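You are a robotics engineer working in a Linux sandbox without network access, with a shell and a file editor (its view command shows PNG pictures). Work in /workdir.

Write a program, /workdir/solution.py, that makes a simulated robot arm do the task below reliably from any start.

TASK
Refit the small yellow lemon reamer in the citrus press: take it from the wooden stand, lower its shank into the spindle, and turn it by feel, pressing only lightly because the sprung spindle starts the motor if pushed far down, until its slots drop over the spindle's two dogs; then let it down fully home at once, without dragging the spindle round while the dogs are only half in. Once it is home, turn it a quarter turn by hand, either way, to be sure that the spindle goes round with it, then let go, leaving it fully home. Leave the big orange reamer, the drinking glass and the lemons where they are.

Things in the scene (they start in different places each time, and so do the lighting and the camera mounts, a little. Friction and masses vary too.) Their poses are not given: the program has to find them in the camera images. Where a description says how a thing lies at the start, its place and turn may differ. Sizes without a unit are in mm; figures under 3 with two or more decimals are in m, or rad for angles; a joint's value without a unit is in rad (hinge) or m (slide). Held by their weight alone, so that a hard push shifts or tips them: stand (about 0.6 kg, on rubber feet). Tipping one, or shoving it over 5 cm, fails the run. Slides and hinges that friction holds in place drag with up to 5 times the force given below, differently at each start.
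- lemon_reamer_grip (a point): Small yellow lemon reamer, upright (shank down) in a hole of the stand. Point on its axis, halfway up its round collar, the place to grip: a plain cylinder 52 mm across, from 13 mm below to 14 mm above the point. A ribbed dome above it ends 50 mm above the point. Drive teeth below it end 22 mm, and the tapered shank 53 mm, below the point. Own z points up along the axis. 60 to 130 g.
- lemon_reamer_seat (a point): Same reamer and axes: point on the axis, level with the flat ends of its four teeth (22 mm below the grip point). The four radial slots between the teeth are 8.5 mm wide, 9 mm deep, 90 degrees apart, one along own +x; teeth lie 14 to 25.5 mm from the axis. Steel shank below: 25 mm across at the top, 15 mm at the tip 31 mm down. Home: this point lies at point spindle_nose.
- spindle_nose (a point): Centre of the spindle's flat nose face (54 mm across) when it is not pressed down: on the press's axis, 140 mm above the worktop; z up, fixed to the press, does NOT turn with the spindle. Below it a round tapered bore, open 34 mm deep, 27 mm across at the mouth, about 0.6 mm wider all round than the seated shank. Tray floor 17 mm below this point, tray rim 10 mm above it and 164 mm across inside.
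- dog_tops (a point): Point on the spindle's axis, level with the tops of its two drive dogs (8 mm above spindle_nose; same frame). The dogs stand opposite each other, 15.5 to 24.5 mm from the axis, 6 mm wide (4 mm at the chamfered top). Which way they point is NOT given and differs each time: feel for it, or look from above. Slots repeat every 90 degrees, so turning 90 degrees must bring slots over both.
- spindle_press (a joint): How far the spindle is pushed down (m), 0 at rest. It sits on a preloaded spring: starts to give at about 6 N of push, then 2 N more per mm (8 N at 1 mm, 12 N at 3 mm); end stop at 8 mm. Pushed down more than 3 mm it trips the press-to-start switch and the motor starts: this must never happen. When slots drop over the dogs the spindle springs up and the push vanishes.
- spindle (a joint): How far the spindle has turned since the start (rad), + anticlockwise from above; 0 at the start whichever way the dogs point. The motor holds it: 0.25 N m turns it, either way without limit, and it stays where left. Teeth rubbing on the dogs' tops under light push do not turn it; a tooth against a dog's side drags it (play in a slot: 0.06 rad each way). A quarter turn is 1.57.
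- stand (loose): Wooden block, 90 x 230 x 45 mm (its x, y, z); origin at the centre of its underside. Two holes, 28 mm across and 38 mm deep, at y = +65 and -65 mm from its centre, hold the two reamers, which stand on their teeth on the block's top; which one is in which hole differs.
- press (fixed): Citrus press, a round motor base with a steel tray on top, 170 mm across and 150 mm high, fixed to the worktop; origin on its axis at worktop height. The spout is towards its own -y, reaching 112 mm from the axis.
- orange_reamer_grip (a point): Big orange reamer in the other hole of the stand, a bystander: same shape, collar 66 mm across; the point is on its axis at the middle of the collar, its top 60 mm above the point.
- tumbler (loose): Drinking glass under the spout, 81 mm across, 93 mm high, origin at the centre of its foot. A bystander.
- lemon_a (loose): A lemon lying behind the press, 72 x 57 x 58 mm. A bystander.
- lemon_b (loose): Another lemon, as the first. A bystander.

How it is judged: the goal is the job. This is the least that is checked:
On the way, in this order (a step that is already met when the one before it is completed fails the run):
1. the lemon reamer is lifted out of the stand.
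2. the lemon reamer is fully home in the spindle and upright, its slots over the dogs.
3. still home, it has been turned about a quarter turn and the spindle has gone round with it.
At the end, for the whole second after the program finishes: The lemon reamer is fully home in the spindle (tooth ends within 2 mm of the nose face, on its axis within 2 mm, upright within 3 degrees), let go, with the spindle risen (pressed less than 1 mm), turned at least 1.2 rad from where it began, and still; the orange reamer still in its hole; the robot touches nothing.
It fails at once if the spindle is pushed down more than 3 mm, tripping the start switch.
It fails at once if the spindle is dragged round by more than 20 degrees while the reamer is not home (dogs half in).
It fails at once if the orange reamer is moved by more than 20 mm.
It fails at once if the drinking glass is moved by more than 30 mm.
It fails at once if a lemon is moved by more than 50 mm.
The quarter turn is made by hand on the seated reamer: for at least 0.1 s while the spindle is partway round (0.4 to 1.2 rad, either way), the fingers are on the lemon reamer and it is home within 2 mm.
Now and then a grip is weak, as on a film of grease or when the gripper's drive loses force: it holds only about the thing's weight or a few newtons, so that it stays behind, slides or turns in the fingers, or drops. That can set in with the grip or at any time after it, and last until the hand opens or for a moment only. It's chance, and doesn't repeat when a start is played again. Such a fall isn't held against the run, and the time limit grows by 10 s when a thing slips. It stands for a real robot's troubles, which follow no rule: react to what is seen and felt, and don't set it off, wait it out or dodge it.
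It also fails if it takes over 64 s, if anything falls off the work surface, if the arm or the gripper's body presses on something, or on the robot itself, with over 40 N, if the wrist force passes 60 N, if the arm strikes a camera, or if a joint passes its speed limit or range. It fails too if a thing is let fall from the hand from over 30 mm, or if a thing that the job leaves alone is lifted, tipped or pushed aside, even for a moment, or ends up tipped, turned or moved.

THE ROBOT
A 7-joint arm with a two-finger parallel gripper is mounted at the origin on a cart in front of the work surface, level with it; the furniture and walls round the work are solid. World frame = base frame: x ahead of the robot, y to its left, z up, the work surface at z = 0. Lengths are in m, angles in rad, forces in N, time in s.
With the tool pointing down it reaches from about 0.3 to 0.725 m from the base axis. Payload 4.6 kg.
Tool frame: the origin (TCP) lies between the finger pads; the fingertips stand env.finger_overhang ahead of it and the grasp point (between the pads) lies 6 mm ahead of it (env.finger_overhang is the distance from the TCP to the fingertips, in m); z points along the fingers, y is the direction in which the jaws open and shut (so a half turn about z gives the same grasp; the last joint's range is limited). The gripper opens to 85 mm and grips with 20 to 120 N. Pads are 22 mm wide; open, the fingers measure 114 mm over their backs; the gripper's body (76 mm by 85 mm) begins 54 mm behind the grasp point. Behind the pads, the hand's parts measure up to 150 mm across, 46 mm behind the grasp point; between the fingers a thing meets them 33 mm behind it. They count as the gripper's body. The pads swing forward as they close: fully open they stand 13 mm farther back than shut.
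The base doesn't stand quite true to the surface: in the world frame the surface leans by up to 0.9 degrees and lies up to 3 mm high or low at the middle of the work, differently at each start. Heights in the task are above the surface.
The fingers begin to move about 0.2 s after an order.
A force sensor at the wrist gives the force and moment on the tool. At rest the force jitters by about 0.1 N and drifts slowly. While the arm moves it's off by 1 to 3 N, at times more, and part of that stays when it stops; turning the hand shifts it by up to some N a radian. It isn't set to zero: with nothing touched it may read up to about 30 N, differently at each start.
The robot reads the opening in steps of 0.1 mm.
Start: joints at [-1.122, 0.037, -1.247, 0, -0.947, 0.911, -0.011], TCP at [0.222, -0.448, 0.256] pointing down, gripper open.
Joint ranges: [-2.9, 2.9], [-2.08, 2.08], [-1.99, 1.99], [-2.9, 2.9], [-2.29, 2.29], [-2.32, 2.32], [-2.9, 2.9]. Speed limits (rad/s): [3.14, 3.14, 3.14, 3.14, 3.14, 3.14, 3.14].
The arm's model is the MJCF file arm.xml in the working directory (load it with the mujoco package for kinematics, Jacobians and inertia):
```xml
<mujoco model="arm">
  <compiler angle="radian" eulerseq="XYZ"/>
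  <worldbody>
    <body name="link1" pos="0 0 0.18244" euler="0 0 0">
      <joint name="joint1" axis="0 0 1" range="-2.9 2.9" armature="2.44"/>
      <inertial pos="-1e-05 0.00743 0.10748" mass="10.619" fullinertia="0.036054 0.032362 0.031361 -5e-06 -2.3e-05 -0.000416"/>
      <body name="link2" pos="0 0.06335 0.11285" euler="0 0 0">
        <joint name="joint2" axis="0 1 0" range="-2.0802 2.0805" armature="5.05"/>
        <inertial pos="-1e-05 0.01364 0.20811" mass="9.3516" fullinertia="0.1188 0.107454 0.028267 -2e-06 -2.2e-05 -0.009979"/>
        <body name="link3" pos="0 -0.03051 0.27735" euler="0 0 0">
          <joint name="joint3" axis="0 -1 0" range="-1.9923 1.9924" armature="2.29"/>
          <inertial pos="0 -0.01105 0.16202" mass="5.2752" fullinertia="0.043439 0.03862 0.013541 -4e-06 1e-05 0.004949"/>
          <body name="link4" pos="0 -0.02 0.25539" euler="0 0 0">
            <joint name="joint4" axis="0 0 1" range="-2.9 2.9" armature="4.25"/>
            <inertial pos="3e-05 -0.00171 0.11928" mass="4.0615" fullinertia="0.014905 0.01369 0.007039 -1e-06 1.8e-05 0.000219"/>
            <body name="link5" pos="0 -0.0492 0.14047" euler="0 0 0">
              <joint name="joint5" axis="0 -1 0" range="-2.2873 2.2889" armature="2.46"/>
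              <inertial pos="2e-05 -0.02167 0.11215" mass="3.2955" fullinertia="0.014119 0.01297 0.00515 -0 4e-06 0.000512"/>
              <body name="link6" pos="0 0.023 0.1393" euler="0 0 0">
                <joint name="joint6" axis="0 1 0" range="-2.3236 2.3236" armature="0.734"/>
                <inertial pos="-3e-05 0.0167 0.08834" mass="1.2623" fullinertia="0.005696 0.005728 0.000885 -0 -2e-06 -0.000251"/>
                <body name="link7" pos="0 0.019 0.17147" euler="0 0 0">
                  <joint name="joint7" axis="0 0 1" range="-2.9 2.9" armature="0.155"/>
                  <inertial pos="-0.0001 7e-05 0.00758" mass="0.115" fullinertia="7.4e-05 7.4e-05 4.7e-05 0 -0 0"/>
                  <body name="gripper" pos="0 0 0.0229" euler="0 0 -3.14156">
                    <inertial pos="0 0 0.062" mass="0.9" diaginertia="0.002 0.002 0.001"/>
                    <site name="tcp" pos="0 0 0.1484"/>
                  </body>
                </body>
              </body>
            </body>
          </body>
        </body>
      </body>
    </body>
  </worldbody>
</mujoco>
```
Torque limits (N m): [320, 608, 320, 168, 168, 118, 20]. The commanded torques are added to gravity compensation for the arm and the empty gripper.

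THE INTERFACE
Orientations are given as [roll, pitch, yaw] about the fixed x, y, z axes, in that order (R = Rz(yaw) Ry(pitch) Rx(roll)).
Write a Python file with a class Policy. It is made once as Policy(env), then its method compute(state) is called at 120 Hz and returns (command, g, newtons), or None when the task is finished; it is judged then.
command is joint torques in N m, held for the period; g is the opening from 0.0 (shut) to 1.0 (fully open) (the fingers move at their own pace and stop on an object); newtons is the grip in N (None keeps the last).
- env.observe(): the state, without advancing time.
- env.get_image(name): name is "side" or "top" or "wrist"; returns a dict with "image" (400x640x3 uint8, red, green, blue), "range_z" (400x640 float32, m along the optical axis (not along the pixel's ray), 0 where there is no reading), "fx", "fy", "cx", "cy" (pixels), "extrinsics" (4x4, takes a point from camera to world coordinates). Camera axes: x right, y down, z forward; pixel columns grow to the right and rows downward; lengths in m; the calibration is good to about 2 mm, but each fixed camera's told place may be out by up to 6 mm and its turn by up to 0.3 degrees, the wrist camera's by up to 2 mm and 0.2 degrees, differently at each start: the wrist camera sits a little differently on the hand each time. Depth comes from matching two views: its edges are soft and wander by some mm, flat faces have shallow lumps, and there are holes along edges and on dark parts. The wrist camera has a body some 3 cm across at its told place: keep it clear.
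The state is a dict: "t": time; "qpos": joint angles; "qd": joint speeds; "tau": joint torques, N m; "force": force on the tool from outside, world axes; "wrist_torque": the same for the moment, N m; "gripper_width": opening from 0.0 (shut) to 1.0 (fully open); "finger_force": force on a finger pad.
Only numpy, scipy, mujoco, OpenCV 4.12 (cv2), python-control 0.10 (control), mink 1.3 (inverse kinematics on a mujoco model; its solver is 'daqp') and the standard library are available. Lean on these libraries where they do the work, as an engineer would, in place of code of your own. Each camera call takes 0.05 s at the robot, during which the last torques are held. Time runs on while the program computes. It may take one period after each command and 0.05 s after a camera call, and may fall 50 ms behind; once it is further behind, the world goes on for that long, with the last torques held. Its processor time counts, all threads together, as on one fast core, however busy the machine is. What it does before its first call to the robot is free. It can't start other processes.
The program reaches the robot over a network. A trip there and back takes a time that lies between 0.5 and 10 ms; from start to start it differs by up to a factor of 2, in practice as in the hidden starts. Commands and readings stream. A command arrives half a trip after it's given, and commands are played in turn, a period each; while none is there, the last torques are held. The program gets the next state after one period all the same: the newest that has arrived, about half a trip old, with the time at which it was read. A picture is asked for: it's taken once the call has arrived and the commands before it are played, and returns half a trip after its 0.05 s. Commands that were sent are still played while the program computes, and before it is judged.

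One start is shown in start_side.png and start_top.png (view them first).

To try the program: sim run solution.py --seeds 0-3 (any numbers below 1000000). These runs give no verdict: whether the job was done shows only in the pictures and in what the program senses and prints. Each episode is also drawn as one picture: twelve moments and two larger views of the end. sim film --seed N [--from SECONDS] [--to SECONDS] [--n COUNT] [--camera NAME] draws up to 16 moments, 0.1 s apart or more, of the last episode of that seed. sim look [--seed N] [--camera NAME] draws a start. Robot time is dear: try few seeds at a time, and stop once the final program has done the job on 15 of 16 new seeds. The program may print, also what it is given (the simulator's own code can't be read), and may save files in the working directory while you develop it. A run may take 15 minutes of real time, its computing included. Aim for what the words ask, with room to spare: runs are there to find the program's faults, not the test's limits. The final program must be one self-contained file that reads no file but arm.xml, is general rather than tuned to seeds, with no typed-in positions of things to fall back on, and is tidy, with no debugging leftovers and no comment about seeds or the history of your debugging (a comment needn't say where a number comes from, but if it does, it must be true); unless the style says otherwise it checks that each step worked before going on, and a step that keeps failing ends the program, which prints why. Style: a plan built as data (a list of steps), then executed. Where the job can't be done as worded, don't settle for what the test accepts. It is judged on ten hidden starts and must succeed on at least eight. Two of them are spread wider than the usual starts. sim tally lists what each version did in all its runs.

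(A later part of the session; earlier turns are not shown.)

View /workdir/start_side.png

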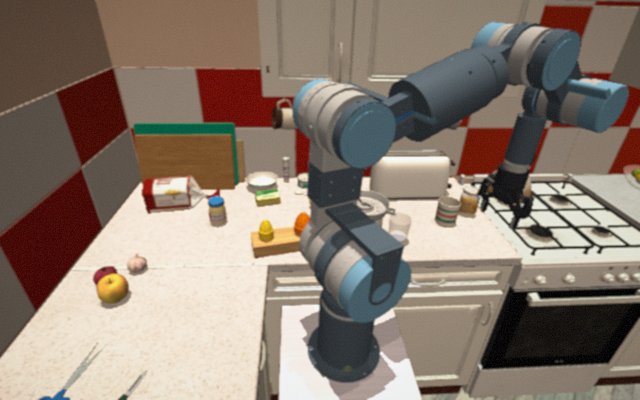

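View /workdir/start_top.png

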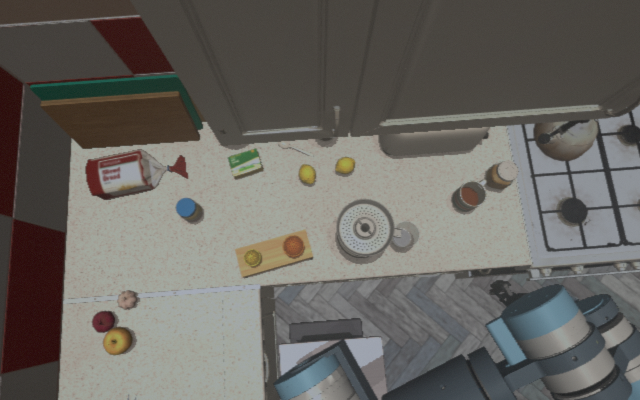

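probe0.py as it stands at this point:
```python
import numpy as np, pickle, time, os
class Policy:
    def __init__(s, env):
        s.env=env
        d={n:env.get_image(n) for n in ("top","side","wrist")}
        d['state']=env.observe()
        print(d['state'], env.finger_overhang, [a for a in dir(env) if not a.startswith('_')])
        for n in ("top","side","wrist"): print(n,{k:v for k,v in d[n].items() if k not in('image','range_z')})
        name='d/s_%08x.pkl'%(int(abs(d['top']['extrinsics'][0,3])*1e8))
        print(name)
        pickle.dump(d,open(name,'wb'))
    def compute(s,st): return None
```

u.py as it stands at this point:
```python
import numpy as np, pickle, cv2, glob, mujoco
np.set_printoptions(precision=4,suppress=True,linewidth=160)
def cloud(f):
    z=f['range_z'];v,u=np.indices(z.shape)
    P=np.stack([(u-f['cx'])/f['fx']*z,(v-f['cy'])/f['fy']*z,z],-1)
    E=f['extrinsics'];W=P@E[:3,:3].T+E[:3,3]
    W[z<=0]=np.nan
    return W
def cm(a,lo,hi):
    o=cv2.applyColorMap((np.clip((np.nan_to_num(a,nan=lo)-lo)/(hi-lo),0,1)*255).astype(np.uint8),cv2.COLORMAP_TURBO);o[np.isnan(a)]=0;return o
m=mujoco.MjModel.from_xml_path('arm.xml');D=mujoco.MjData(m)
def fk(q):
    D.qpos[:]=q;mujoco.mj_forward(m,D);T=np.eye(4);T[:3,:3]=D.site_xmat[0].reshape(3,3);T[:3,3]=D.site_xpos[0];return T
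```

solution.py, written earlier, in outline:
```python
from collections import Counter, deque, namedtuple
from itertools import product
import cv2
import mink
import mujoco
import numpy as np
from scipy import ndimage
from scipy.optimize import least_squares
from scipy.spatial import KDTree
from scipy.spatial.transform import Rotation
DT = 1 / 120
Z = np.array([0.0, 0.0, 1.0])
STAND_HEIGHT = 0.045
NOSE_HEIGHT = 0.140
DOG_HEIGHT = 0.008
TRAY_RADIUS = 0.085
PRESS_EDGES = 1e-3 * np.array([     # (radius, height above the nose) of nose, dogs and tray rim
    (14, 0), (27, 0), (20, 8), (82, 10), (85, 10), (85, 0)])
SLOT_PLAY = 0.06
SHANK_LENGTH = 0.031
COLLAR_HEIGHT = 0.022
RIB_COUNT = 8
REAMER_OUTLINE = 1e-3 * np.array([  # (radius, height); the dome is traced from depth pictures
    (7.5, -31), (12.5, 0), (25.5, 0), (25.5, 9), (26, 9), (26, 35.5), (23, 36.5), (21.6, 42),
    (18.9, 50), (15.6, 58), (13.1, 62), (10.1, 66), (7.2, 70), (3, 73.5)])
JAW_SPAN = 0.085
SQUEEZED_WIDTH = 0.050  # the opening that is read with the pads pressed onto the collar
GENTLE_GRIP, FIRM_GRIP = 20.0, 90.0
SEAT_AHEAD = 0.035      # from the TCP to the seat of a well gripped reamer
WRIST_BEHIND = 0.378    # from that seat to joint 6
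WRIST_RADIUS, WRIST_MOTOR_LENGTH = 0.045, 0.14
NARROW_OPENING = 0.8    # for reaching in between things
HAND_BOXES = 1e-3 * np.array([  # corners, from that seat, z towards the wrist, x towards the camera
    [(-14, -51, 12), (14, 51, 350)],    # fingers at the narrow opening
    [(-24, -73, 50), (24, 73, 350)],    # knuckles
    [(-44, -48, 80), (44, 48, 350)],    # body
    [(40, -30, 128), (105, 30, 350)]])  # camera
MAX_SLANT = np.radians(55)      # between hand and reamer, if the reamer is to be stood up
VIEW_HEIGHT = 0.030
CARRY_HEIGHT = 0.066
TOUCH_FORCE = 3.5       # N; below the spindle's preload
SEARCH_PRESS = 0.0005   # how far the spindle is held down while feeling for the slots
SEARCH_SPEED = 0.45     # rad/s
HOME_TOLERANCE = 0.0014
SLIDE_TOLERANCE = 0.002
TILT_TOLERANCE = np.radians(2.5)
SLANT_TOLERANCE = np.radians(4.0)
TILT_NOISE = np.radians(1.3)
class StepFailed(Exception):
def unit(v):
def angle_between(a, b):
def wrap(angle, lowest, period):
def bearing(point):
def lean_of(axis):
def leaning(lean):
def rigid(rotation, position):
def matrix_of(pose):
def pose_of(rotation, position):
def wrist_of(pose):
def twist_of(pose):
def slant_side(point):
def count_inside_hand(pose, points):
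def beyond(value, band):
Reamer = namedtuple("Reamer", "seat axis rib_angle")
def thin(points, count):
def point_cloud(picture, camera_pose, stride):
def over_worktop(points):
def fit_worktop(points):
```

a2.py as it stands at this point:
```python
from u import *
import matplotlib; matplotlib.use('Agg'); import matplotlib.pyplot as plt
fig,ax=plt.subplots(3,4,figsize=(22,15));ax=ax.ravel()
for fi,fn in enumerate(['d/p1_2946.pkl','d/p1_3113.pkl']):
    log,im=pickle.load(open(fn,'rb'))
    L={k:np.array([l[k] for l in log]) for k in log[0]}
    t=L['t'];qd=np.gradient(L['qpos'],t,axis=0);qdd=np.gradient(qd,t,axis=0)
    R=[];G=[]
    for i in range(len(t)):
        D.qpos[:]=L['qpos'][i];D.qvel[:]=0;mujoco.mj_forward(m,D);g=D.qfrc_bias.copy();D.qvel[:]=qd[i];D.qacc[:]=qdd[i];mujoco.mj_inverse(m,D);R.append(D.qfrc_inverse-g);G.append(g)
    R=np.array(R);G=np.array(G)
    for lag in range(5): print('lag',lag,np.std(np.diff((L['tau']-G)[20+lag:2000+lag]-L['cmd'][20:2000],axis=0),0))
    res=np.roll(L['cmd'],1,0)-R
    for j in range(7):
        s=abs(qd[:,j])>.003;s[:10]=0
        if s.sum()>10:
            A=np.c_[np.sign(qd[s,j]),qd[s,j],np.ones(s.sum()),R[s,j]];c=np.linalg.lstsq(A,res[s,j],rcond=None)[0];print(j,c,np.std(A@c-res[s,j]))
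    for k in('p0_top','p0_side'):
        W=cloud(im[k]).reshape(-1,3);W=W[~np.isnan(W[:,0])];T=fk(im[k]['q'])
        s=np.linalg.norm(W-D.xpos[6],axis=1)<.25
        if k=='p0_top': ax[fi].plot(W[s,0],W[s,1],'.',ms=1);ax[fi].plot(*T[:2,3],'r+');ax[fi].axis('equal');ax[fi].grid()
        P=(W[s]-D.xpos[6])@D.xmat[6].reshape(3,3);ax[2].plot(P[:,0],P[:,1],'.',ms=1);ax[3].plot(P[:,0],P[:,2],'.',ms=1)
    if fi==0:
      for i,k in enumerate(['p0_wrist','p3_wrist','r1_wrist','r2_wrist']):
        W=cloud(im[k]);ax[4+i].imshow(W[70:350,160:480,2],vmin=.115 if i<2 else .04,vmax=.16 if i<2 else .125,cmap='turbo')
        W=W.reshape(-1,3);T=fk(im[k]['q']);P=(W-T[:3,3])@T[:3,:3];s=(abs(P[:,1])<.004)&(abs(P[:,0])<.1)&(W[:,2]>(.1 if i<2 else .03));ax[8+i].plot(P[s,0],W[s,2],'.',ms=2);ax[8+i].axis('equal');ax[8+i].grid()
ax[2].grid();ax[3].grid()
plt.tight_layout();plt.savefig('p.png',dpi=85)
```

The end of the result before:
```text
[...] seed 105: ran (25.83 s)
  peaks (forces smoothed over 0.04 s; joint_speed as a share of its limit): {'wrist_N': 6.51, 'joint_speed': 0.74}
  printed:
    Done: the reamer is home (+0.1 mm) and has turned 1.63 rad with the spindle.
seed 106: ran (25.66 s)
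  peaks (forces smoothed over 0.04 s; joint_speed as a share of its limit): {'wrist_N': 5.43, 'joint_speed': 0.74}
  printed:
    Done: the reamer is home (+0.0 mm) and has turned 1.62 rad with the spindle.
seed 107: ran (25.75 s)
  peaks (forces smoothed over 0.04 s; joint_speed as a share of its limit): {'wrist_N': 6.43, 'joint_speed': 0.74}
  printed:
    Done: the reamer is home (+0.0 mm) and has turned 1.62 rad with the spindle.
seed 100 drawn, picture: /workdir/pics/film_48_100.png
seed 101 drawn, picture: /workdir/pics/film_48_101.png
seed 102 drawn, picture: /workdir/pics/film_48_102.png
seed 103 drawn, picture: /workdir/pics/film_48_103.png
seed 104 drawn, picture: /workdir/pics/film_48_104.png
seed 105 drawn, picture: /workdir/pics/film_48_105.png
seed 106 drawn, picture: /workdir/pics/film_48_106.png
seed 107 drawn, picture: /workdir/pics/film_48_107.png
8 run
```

```bash
cd /workdir; sim run solution.py --seeds 108-115 | grep -v drawn; python -c "
import cv2,numpy as np,glob
I=[cv2.resize(cv2.imread(glob.glob('pics/film_*_%d.png'%s)[0])[675:],(640,240),interpolation=cv2.INTER_AREA) for s in range(100,116)]
I+=[I[0]*0]*2
cv2.imwrite('m.png',np.vstack([np.hstack(I[i:i+3]) for i in range(0,18,3)]))"; sim tally | tail -25
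```

View /workdir/m.png

```text
seed 108: ran (26.57 s)
  peaks (forces smoothed over 0.04 s; joint_speed as a share of its limit): {'wrist_N': 6.98, 'joint_speed': 0.74}
  printed:
    Done: the reamer is home (+0.2 mm) and has turned 1.63 rad with the spindle.
seed 109: ran (24.79 s)
  peaks (forces smoothed over 0.04 s; joint_speed as a share of its limit): {'wrist_N': 7.95, 'joint_speed': 0.75}
  printed:
    Done: the reamer is home (+0.1 mm) and has turned 1.63 rad with the spindle.
seed 110: ran (25.59 s)
  peaks (forces smoothed over 0.04 s; joint_speed as a share of its limit): {'wrist_N': 6.68, 'joint_speed': 0.74}
  printed:
    Done: the reamer is home (+0.2 mm) and has turned 1.62 rad with the spindle.
seed 111: ran (36.86 s)
  peaks (forces smoothed over 0.04 s; joint_speed as a share of its limit): {'wrist_N': 6.7, 'joint_speed': 0.74}
  printed:
    Step 'lift' failed at 10.8 s: the grip has sunk to 15 N.
    Done: the reamer is home (-0.0 mm) and has turned 1.62 rad with the spindle.
seed 112: ran (27.3 s)
  peaks (forces smoothed over 0.04 s; joint_speed as a share of its limit): {'wrist_N': 7.05, 'joint_speed': 0.74}
  printed:
    Done: the reamer is home (-0.0 mm) and has turned 1.63 rad with the spindle.
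seed 113: stopped at 6.59 s: the arm or the gripper's body pressed on something with over 40 N (arm wrist1 on wall_30_c5) (6.59 s)
  peaks (forces smoothed over 0.04 s; joint_speed as a share of its limit): {'wrist_N': 1.87, 'joint_speed': 0.74}
seed 114: ran (27.07 s)
  peaks (forces smoothed over 0.04 s; joint_speed as a share of its limit): {'wrist_N': 7.05, 'joint_speed': 0.74}
  printed:
    Done: the reamer is home (+0.0 mm) and has turned 1.62 rad with the spindle.
seed 115: ran (2.69 s)
  peaks (forces smoothed over 0.04 s; joint_speed as a share of its limit): {'wrist_N': 0.04, 'joint_speed': 0.0}
  printed:
    Step 'survey' failed at 0.1 s: the lemon reamer is not in view on the stand.
    Step 'survey' failed at 0.5 s: the lemon reamer is not in view on the stand.
    Step 'survey' failed at 0.9 s: the lemon reamer is not in view on the stand.
    Step 'survey' failed at 1.3 s: the lemon reamer is not in view on the stand.
    Giving up: step 'survey' keeps failing.
8 run
version 1, probe0.py: 6 runs, on seeds 0-5; peak wrist force 0 N, highest fall 0 mm, largest shift of a thing to be left alone 0 mm
version 2, probe1.py: 2 runs, on seeds 0-1; peak wrist force 2 N, highest fall 0 mm, largest shift of a thing to be left alone 0 mm
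version 3, dev.py: 2 runs, on seeds 0-1; peak wrist force 52 N, highest fall 0 mm, largest shift of a thing to be left alone 2 mm
version 4, dev.py: 2 runs, on seeds 0-1; peak wrist force 7 N, highest fall 0 mm, largest shift of a thing to be left alone 0 mm
version 5, dev.py: 8 runs, on seeds 2-9; peak wrist force 13 N, highest fall 0 mm, largest shift of a thing to be left alone 0 mm
version 6, dev.py: 4 runs, on seeds 0-3; peak wrist force 5 N, highest fall 111 mm, largest shift of a thing to be left alone 6 mm
version 7, dev.py: 2 runs, on seeds 0,2; peak wrist force 18 N, highest fall 90 mm, largest shift of a thing to be left alone 0 mm
version 8, dev.py: 2 runs, on seeds 0,2; peak wrist force 7 N, highest fall 90 mm, largest shift of a thing to be left alone 0 mm
version 9, dev.py: 5 runs, on seeds 3-7; peak wrist force 13 N, highest fall 29 mm, largest shift of a thing to be left alone 0 mm
version 10, dev.py: 4 runs, on seeds 1,6,8-9; peak wrist force 27 N, highest fall 790 mm, largest shift of a thing to be left alone 2 mm
version 11, dev.py: 3 runs, on seeds 1,4,8; peak wrist force 10 N, highest fall 702 mm, largest shift of a thing to be left alone 2 mm
version 12, solution.py as it stands: 16 runs, on seeds 100-115; peak wrist force 8 N, highest fall 3 mm, largest shift of a thing to be left alone 0 mm
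```

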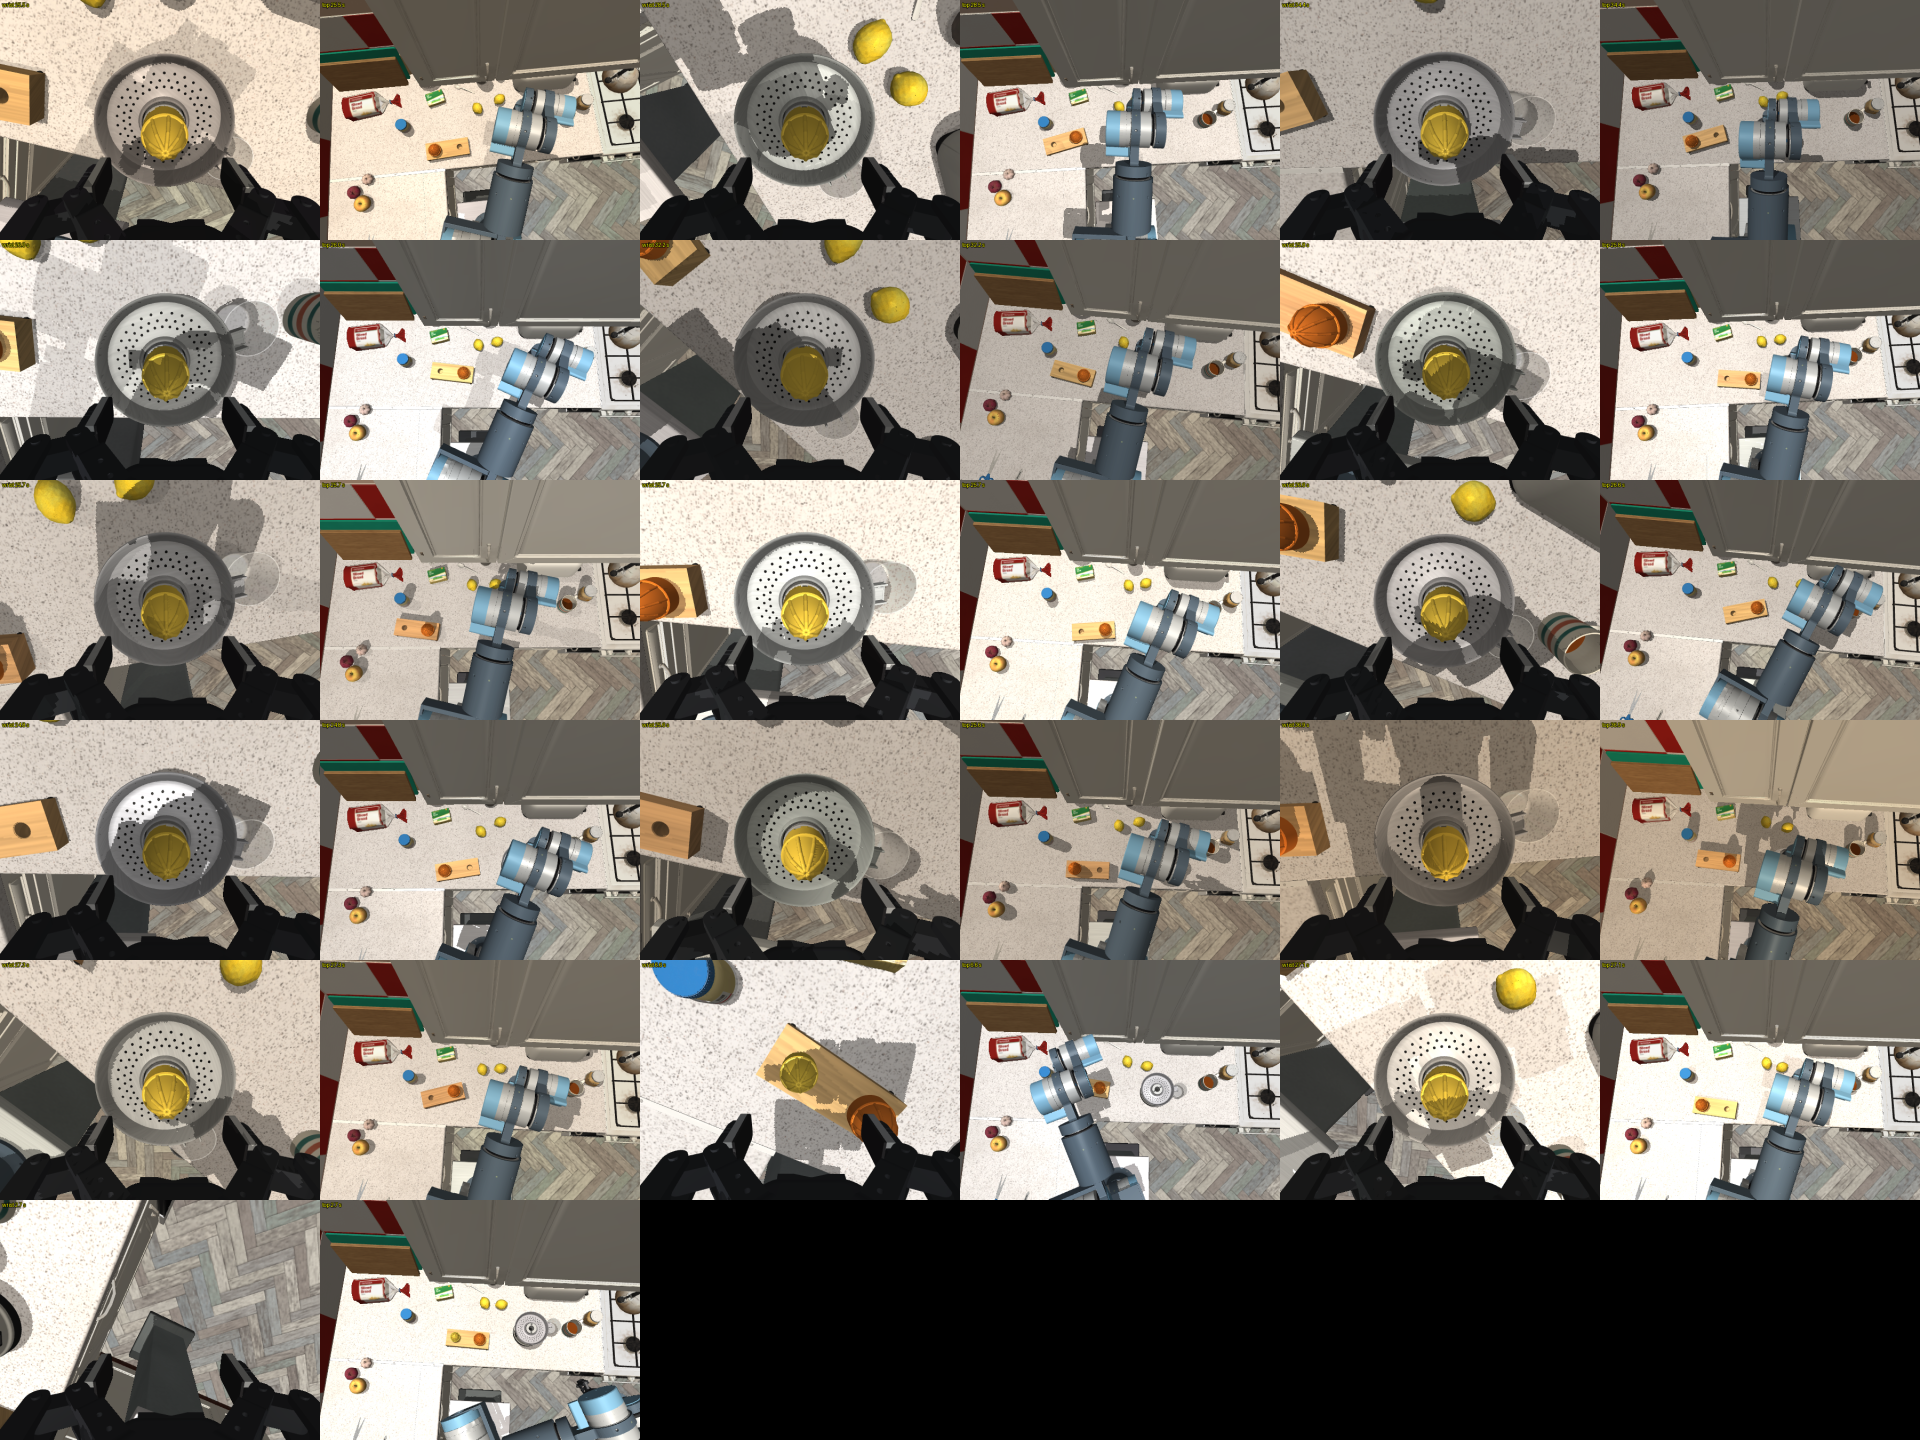

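```bash
cd /workdir; sim run probe0.py --seeds 108-127 | grep -E "^seed.*ran|d/s_" | paste - - | awk '{print $2,$NF}' > map.txt; cat > a6.py <<'E'
from u import *
import solution as S
for l in open('map.txt'):
    n,fn=l.split();f=pickle.load(open(fn,'rb'))['top']
    P,y=S.point_cloud(f,f['extrinsics'],1);cab=S.spot_cabinet(P);k=S.over_worktop(P)&(P[:,2]<.2);P=P[k];y=y[k];up,o=S.fit_worktop(P);h=P@up-o
    pr=S.spot_press(P,h)
    try: r=S.spot_reamer_on_stand(P,h,y)
    except S.StepFailed: r=np.zeros(2)
    b=S.bearing(r);info=[];tall=(h>.078)&(h<.14)
    for g in S.clusters(P[tall]):
        c=g[:,:2].mean(0)
        if len(g)<15 or c[1]<-.06 or c[0]>.6: continue
        rad=np.hypot(*(P[:,:2]-c).T);ring=h[(rad>.03)&(rad<.044)];info.append((len(g),round(float(np.mean(abs(ring-.045)<.008)),2),round(float(y[tall&(rad<.035)].sum()/len(g)),2)))
    print(n,'cab %.3f'%cab,pr.round(3),r.round(3),'up',up[:2].round(3),round(o,3),'ext %.3f'%(r[0]+.14*np.sin(b)+.04*np.cos(b)),info)
E
python a6.py
```

```bash
cd /workdir; cat > a7.py <<'E'
from u import *
import solution as S
import matplotlib; matplotlib.use('Agg'); import matplotlib.pyplot as plt
fig,ax=plt.subplots(2,3,figsize=(20,12));ax=ax.ravel()
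log,im=pickle.load(open('d/p1_3113.pkl','rb'))
fs=[(im[k],im[k]['q']) for k in('p0_top','p0_side')]
for fn in glob.glob('d/s_*')[:2]:
    d=pickle.load(open(fn,'rb'));fs+=[(d[k],d['state']['qpos']) for k in('top','side')]
for f,q in fs:
    W,_=S.point_cloud(f,f['extrinsics'],1);fk(q);s=np.linalg.norm(W-D.xpos[6],axis=1)<.17
    P=(W[s]-D.xpos[6])@D.xmat[6].reshape(3,3);ax[0].plot(P[:,0],P[:,1],'.',ms=1);k=P[:,1]<-.07;ax[1].plot(P[k,0],-P[k,2],'.',ms=1)
for fn in glob.glob('d/s_*')[:3]:
  d=pickle.load(open(fn,'rb'))
  for c in('top','side'):
    W,_=S.point_cloud(d[c],d[c]['extrinsics'],1);s=(W[:,0]>.55)&(W[:,0]<.68)&(W[:,2]>.4)&(W[:,2]<.7)&(abs(W[:,1])<.6);ax[2].plot(W[s,1],W[s,2],'.',ms=1);ax[3].plot(W[s,1],W[s,0],'.',ms=1);ax[4].plot(W[s,0],W[s,2],'.',ms=1)
ax[5].imshow(cv2.imread(glob.glob('pics/film_*_113.png')[0])[675:,600:,::-1])
[a.grid() for a in ax[:5]];plt.tight_layout();plt.savefig('p.png',dpi=85)
E
python a7.py
```

View /workdir/p.png

```text
108: cab 0.623 [ 0.545 -0.222] [0.477 0.159] up [-0.011 -0.003] -0.004 ext 0.559 [(175, 0.79, 1.0), (284, 0.59, 0.0), (269, 0.03, 0.0)]
109: cab 0.624 [ 0.454 -0.184] [0.438 0.066] up [-0.003  0.019] -0.0 ext 0.498 [(311, 0.64, 0.0), (180, 0.86, 1.0), (251, 0.01, 0.0)]
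110: cab 0.614 [ 0.479 -0.129] [0.407 0.111] up [-0.01  -0.002] -0.009 ext 0.482 [(183, 0.88, 1.0), (310, 0.66, 0.0), (241, 0.03, 0.0)]
111: cab 0.632 [ 0.442 -0.104] [0.462 0.304] up [0.003 0.008] -0.001 ext 0.572 [(335, 0.62, 0.0), (169, 0.85, 1.0), (260, 0.02, 0.0)]
112: cab 0.623 [ 0.468 -0.099] [0.472 0.295] up [-0.012  0.004] -0.006 ext 0.580 [(176, 0.73, 1.0), (255, 0.67, 0.0), (254, 0.01, 0.0)]
113: cab 0.637 [ 0.509 -0.184] [0.53  0.248] up [ 0.002 -0.006] -0.0 ext 0.626 [(295, 0.66, 0.0), (148, 0.83, 1.0), (251, 0.01, 0.0)]
114: cab 0.617 [ 0.478 -0.139] [0.396 0.184] up [-0.006  0.011] -0.004 ext 0.491 [(174, 0.87, 1.0), (294, 0.7, 0.02), (285, 0.01, 0.0)]
115: cab 0.629 [ 0.532 -0.247] [0. 0.] up [0.003 0.008] 0.001 ext 0.040 [(304, 0.63, 0.0), (169, 0.81, 0.22), (305, 0.09, 0.0)]
116: cab 0.626 [ 0.519 -0.103] [0.475 0.167] up [-0.004 -0.004] -0.003 ext 0.559 [(167, 0.86, 1.0), (318, 0.7, 0.0), (289, 0.06, 0.0)]
117: cab 0.627 [ 0.527 -0.068] [0.448 0.332] up [ 0.006 -0.012] 0.007 ext 0.563 [(159, 0.82, 1.0), (273, 0.68, 0.0), (234, 0.0, 0.0)]
118: cab 0.626 [ 0.566 -0.175] [0.529 0.067] up [-0.001 -0.008] -0.004 ext 0.586 [(285, 0.66, 0.0), (160, 0.83, 1.0), (280, 0.0, 0.0)]
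119: cab 0.629 [0.515 0.005] [0.481 0.354] up [-0.004 -0.008] -0.002 ext 0.596 [(2267, 0.0, 0.0), (279, 0.62, 0.0), (166, 0.79, 1.0), (258, 0.0, 0.0)]
120: cab 0.634 [ 0.499 -0.137] [0.448 0.18 ] up [0.007 0.012] -0.003 ext 0.537 [(288, 0.71, 0.0), (164, 0.9, 1.0), (249, 0.01, 0.0)]
121: cab 0.625 [ 0.461 -0.172] [0.45  0.165] up [ 0.002 -0.001] 0.004 ext 0.536 [(291, 0.68, 0.0), (152, 0.82, 0.99), (276, 0.03, 0.0)]
122: cab 0.625 [ 0.482 -0.212] [0.455 0.116] up [0.002 0.004] -0.0 ext 0.528 [(291, 0.73, 0.0), (181, 0.81, 0.98), (277, 0.0, 0.0)]
123: cab 0.638 [ 0.471 -0.313] [0.424 0.052] up [ 0.005 -0.01 ] 0.003 ext 0.481 [(301, 0.68, 0.0), (190, 0.86, 1.0), (284, 0.01, 0.0)]
124: cab 0.645 [ 0.529 -0.14 ] [0.468 0.143] up [ 0.012 -0.006] 0.005 ext 0.547 [(295, 0.72, 0.0), (159, 0.91, 1.0), (256, 0.0, 0.0)]
125: cab 0.622 [ 0.454 -0.16 ] [0.414 0.096] up [-0.006 -0.004] -0.001 ext 0.485 [(183, 0.92, 1.0), (275, 0.71, 0.0), (283, 0.01, 0.0)]
126: cab 0.634 [ 0.501 -0.147] [0.493 0.176] up [0.003 0.011] -0.0 ext 0.577 [(278, 0.68, 0.0), (186, 0.84, 1.0), (303, 0.04, 0.0)]
127: cab 0.623 [ 0.513 -0.182] [0.507 0.164] up [-0.012 -0.002] -0.004 ext 0.589 [(308, 0.63, 0.0), (176, 0.81, 1.0), (272, 0.02, 0.0)]
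```

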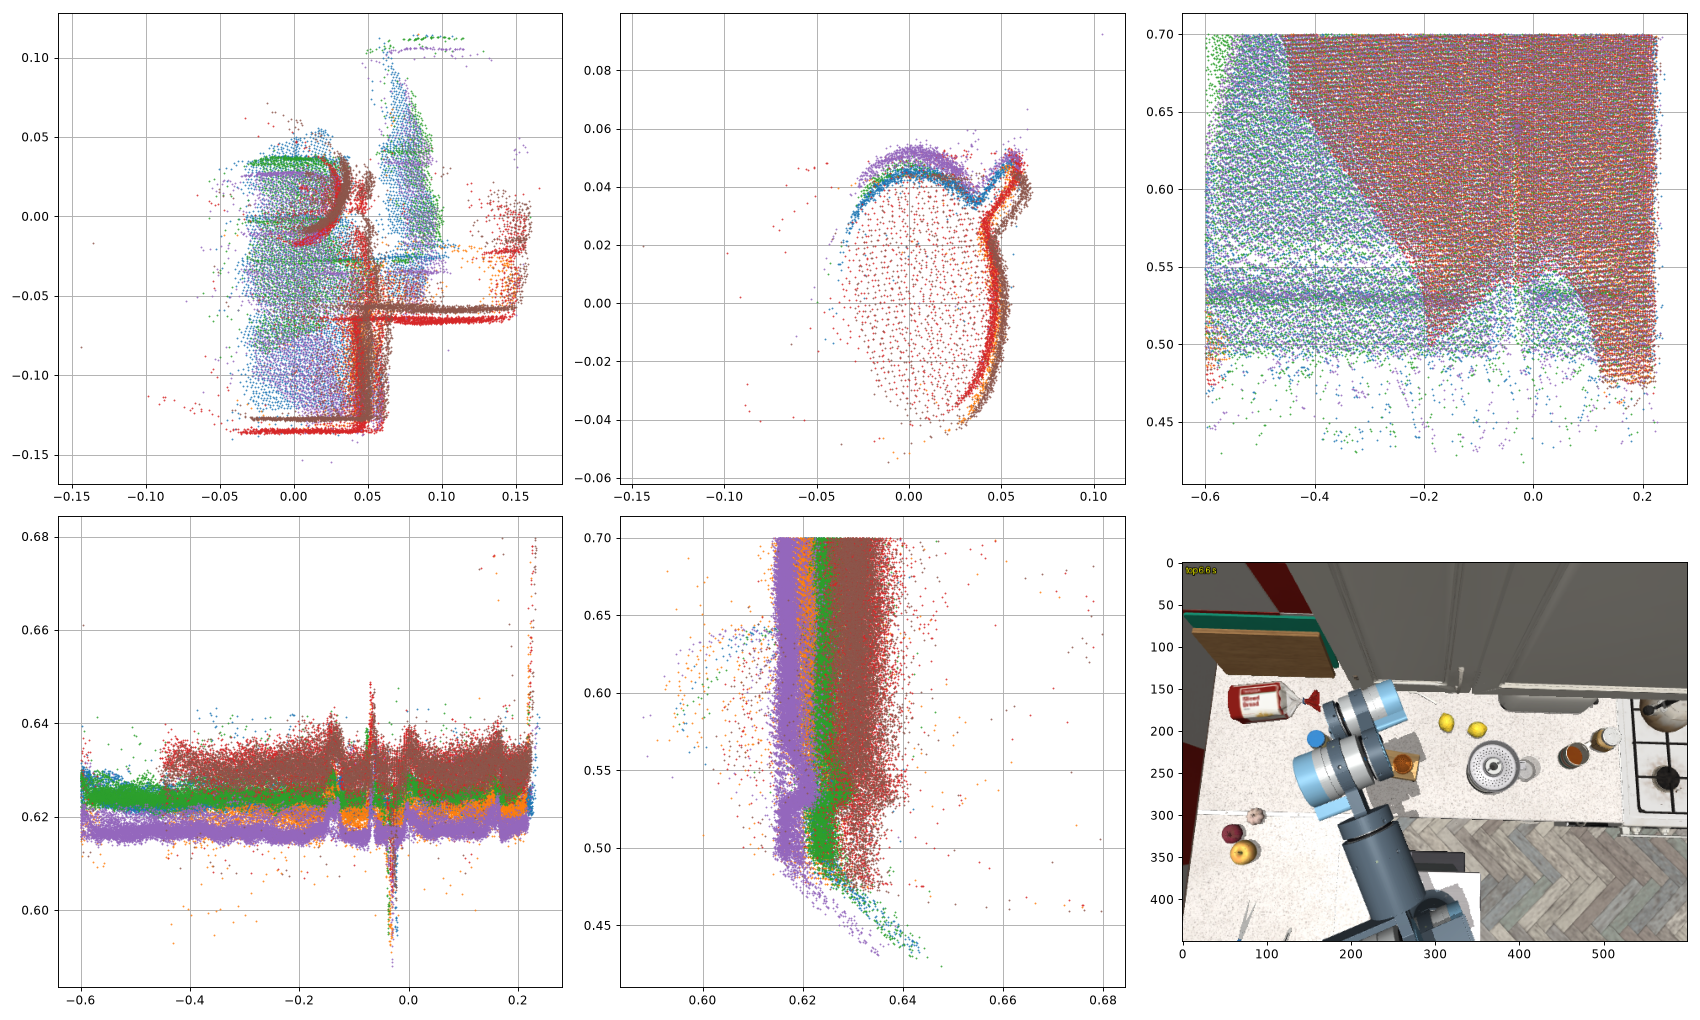

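```bash
cd /workdir; cat > a8.py <<'E'
from u import *
import solution as S
I=[]
for l in open('map.txt'):
    n,fn=l.split();f=pickle.load(open(fn,'rb'))['top']
    P,y=S.point_cloud(f,f['extrinsics'],1);C=P[(P[:,0]>.45)&(abs(P[:,1])<.5)&(P[:,2]>.5)&(P[:,2]<.7)];md=np.median(C[:,0]);hd=abs(C[:,1]+.03)<.025
    W=cloud(f);hsv=cv2.cvtColor(f['image'],cv2.COLOR_RGB2HSV)
    k=S.over_worktop(P)&(P[:,2]<.2);P=P[k];up,o=S.fit_worktop(P);h=P@up-o;out=[]
    for g in sorted(S.clusters(P[(h>.078)&(h<.14)]),key=len):
        c=g[:,:2].mean(0);rad=np.hypot(*(P[:,:2]-c).T);ring=h[(rad>.03)&(rad<.044)]
        if len(g)>40 and np.mean(abs(ring-.045)<.008)>.4:
            mm=(np.hypot(W[...,0]-c[0],W[...,1]-c[1])<.03)&(W[...,2]>.08);out.append(np.percentile(hsv[mm],[5,50,95],axis=0).T.astype(int).tolist())
            if len(out)==1: v,u=np.argwhere(mm).mean(0).astype(int);I.append(cv2.resize(f['image'][v-25:v+25,u-50:u+50,::-1],None,fx=3,fy=3))
    print(n,'handle %.0f doors %.0f'%(1e3*(md-C[hd,0].min()),1e3*(md-C[~hd,0].min())),out)
cv2.imwrite('m.png',np.vstack([np.hstack(I[i:i+5]) for i in range(0,20,5)]))
E
python a8.py
```

View /workdir/m.png

```text
108: handle 29 doors 4 [[[24, 24, 26], [140, 156, 161], [92, 128, 154]], [[12, 13, 13], [174, 185, 191], [88, 119, 148]]]
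109: handle 28 doors 5 [[[23, 24, 26], [133, 156, 161], [118, 136, 168]], [[12, 12, 14], [171, 186, 192], [108, 131, 159]]]
110: handle 29 doors 5 [[[23, 23, 24], [151, 159, 164], [89, 127, 183]], [[12, 12, 13], [175, 185, 192], [83, 104, 177]]]
111: handle 29 doors 5 [[[22, 23, 24], [155, 163, 167], [103, 156, 184]], [[11, 12, 12], [181, 189, 195], [98, 147, 178]]]
112: handle 28 doors 4 [[[22, 23, 25], [150, 160, 165], [97, 126, 155]], [[11, 12, 13], [180, 188, 195], [98, 125, 146]]]
113: handle 28 doors 4 [[[23, 23, 25], [116, 131, 141], [114, 135, 164]], [[10, 11, 14], [133, 148, 161], [113, 130, 155]]]
114: handle 29 doors 4 [[[23, 24, 26], [141, 159, 163], [108, 139, 168]], [[12, 12, 14], [177, 189, 194], [102, 133, 162]]]
115: handle 28 doors 5 [[[22, 23, 27], [75, 96, 109], [119, 142, 164]], [[10, 11, 14], [110, 140, 157], [111, 137, 164]]]
116: handle 30 doors 5 [[[22, 23, 25], [120, 131, 140], [130, 149, 172]], [[10, 11, 13], [131, 145, 157], [124, 144, 170]]]
117: handle 27 doors 6 [[[23, 24, 25], [145, 154, 160], [96, 107, 153]], [[12, 12, 13], [178, 187, 191], [97, 156, 188]]]
118: handle 28 doors 6 [[[23, 24, 26], [149, 159, 164], [109, 127, 151]], [[12, 12, 13], [177, 188, 194], [99, 121, 146]]]
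119: handle 31 doors 5 [[[23, 24, 26], [123, 146, 156], [110, 137, 174]], [[11, 12, 13], [132, 162, 181], [109, 133, 163]]]
120: handle 29 doors 6 [[[23, 24, 26], [142, 157, 161], [126, 151, 176]], [[12, 13, 14], [177, 186, 190], [121, 143, 174]]]
121: handle 30 doors 6 [[[22, 23, 24], [111, 132, 141], [102, 138, 163]], [[10, 11, 11], [116, 146, 160], [92, 127, 158]]]
122: handle 29 doors 5 [[[22, 23, 26], [108, 122, 133], [111, 131, 154]], [[10, 11, 12], [119, 139, 153], [102, 124, 148]]]
123: handle 30 doors 5 [[[22, 23, 24], [149, 159, 163], [103, 151, 204]], [[12, 12, 13], [177, 185, 193], [95, 119, 197]]]
124: handle 30 doors 6 [[[23, 23, 24], [144, 159, 162], [121, 146, 179]], [[12, 12, 13], [176, 186, 191], [115, 139, 169]]]
125: handle 29 doors 4 [[[22, 23, 26], [112, 126, 138], [113, 136, 164]], [[10, 11, 13], [115, 138, 151], [107, 131, 159]]]
126: handle 31 doors 5 [[[23, 24, 25], [144, 158, 164], [104, 137, 164]], [[12, 12, 13], [179, 188, 194], [100, 132, 160]]]
127: handle 28 doors 5 [[[23, 24, 25], [129, 137, 144], [113, 126, 150]], [[11, 11, 12], [148, 156, 167], [107, 120, 138]]]
```

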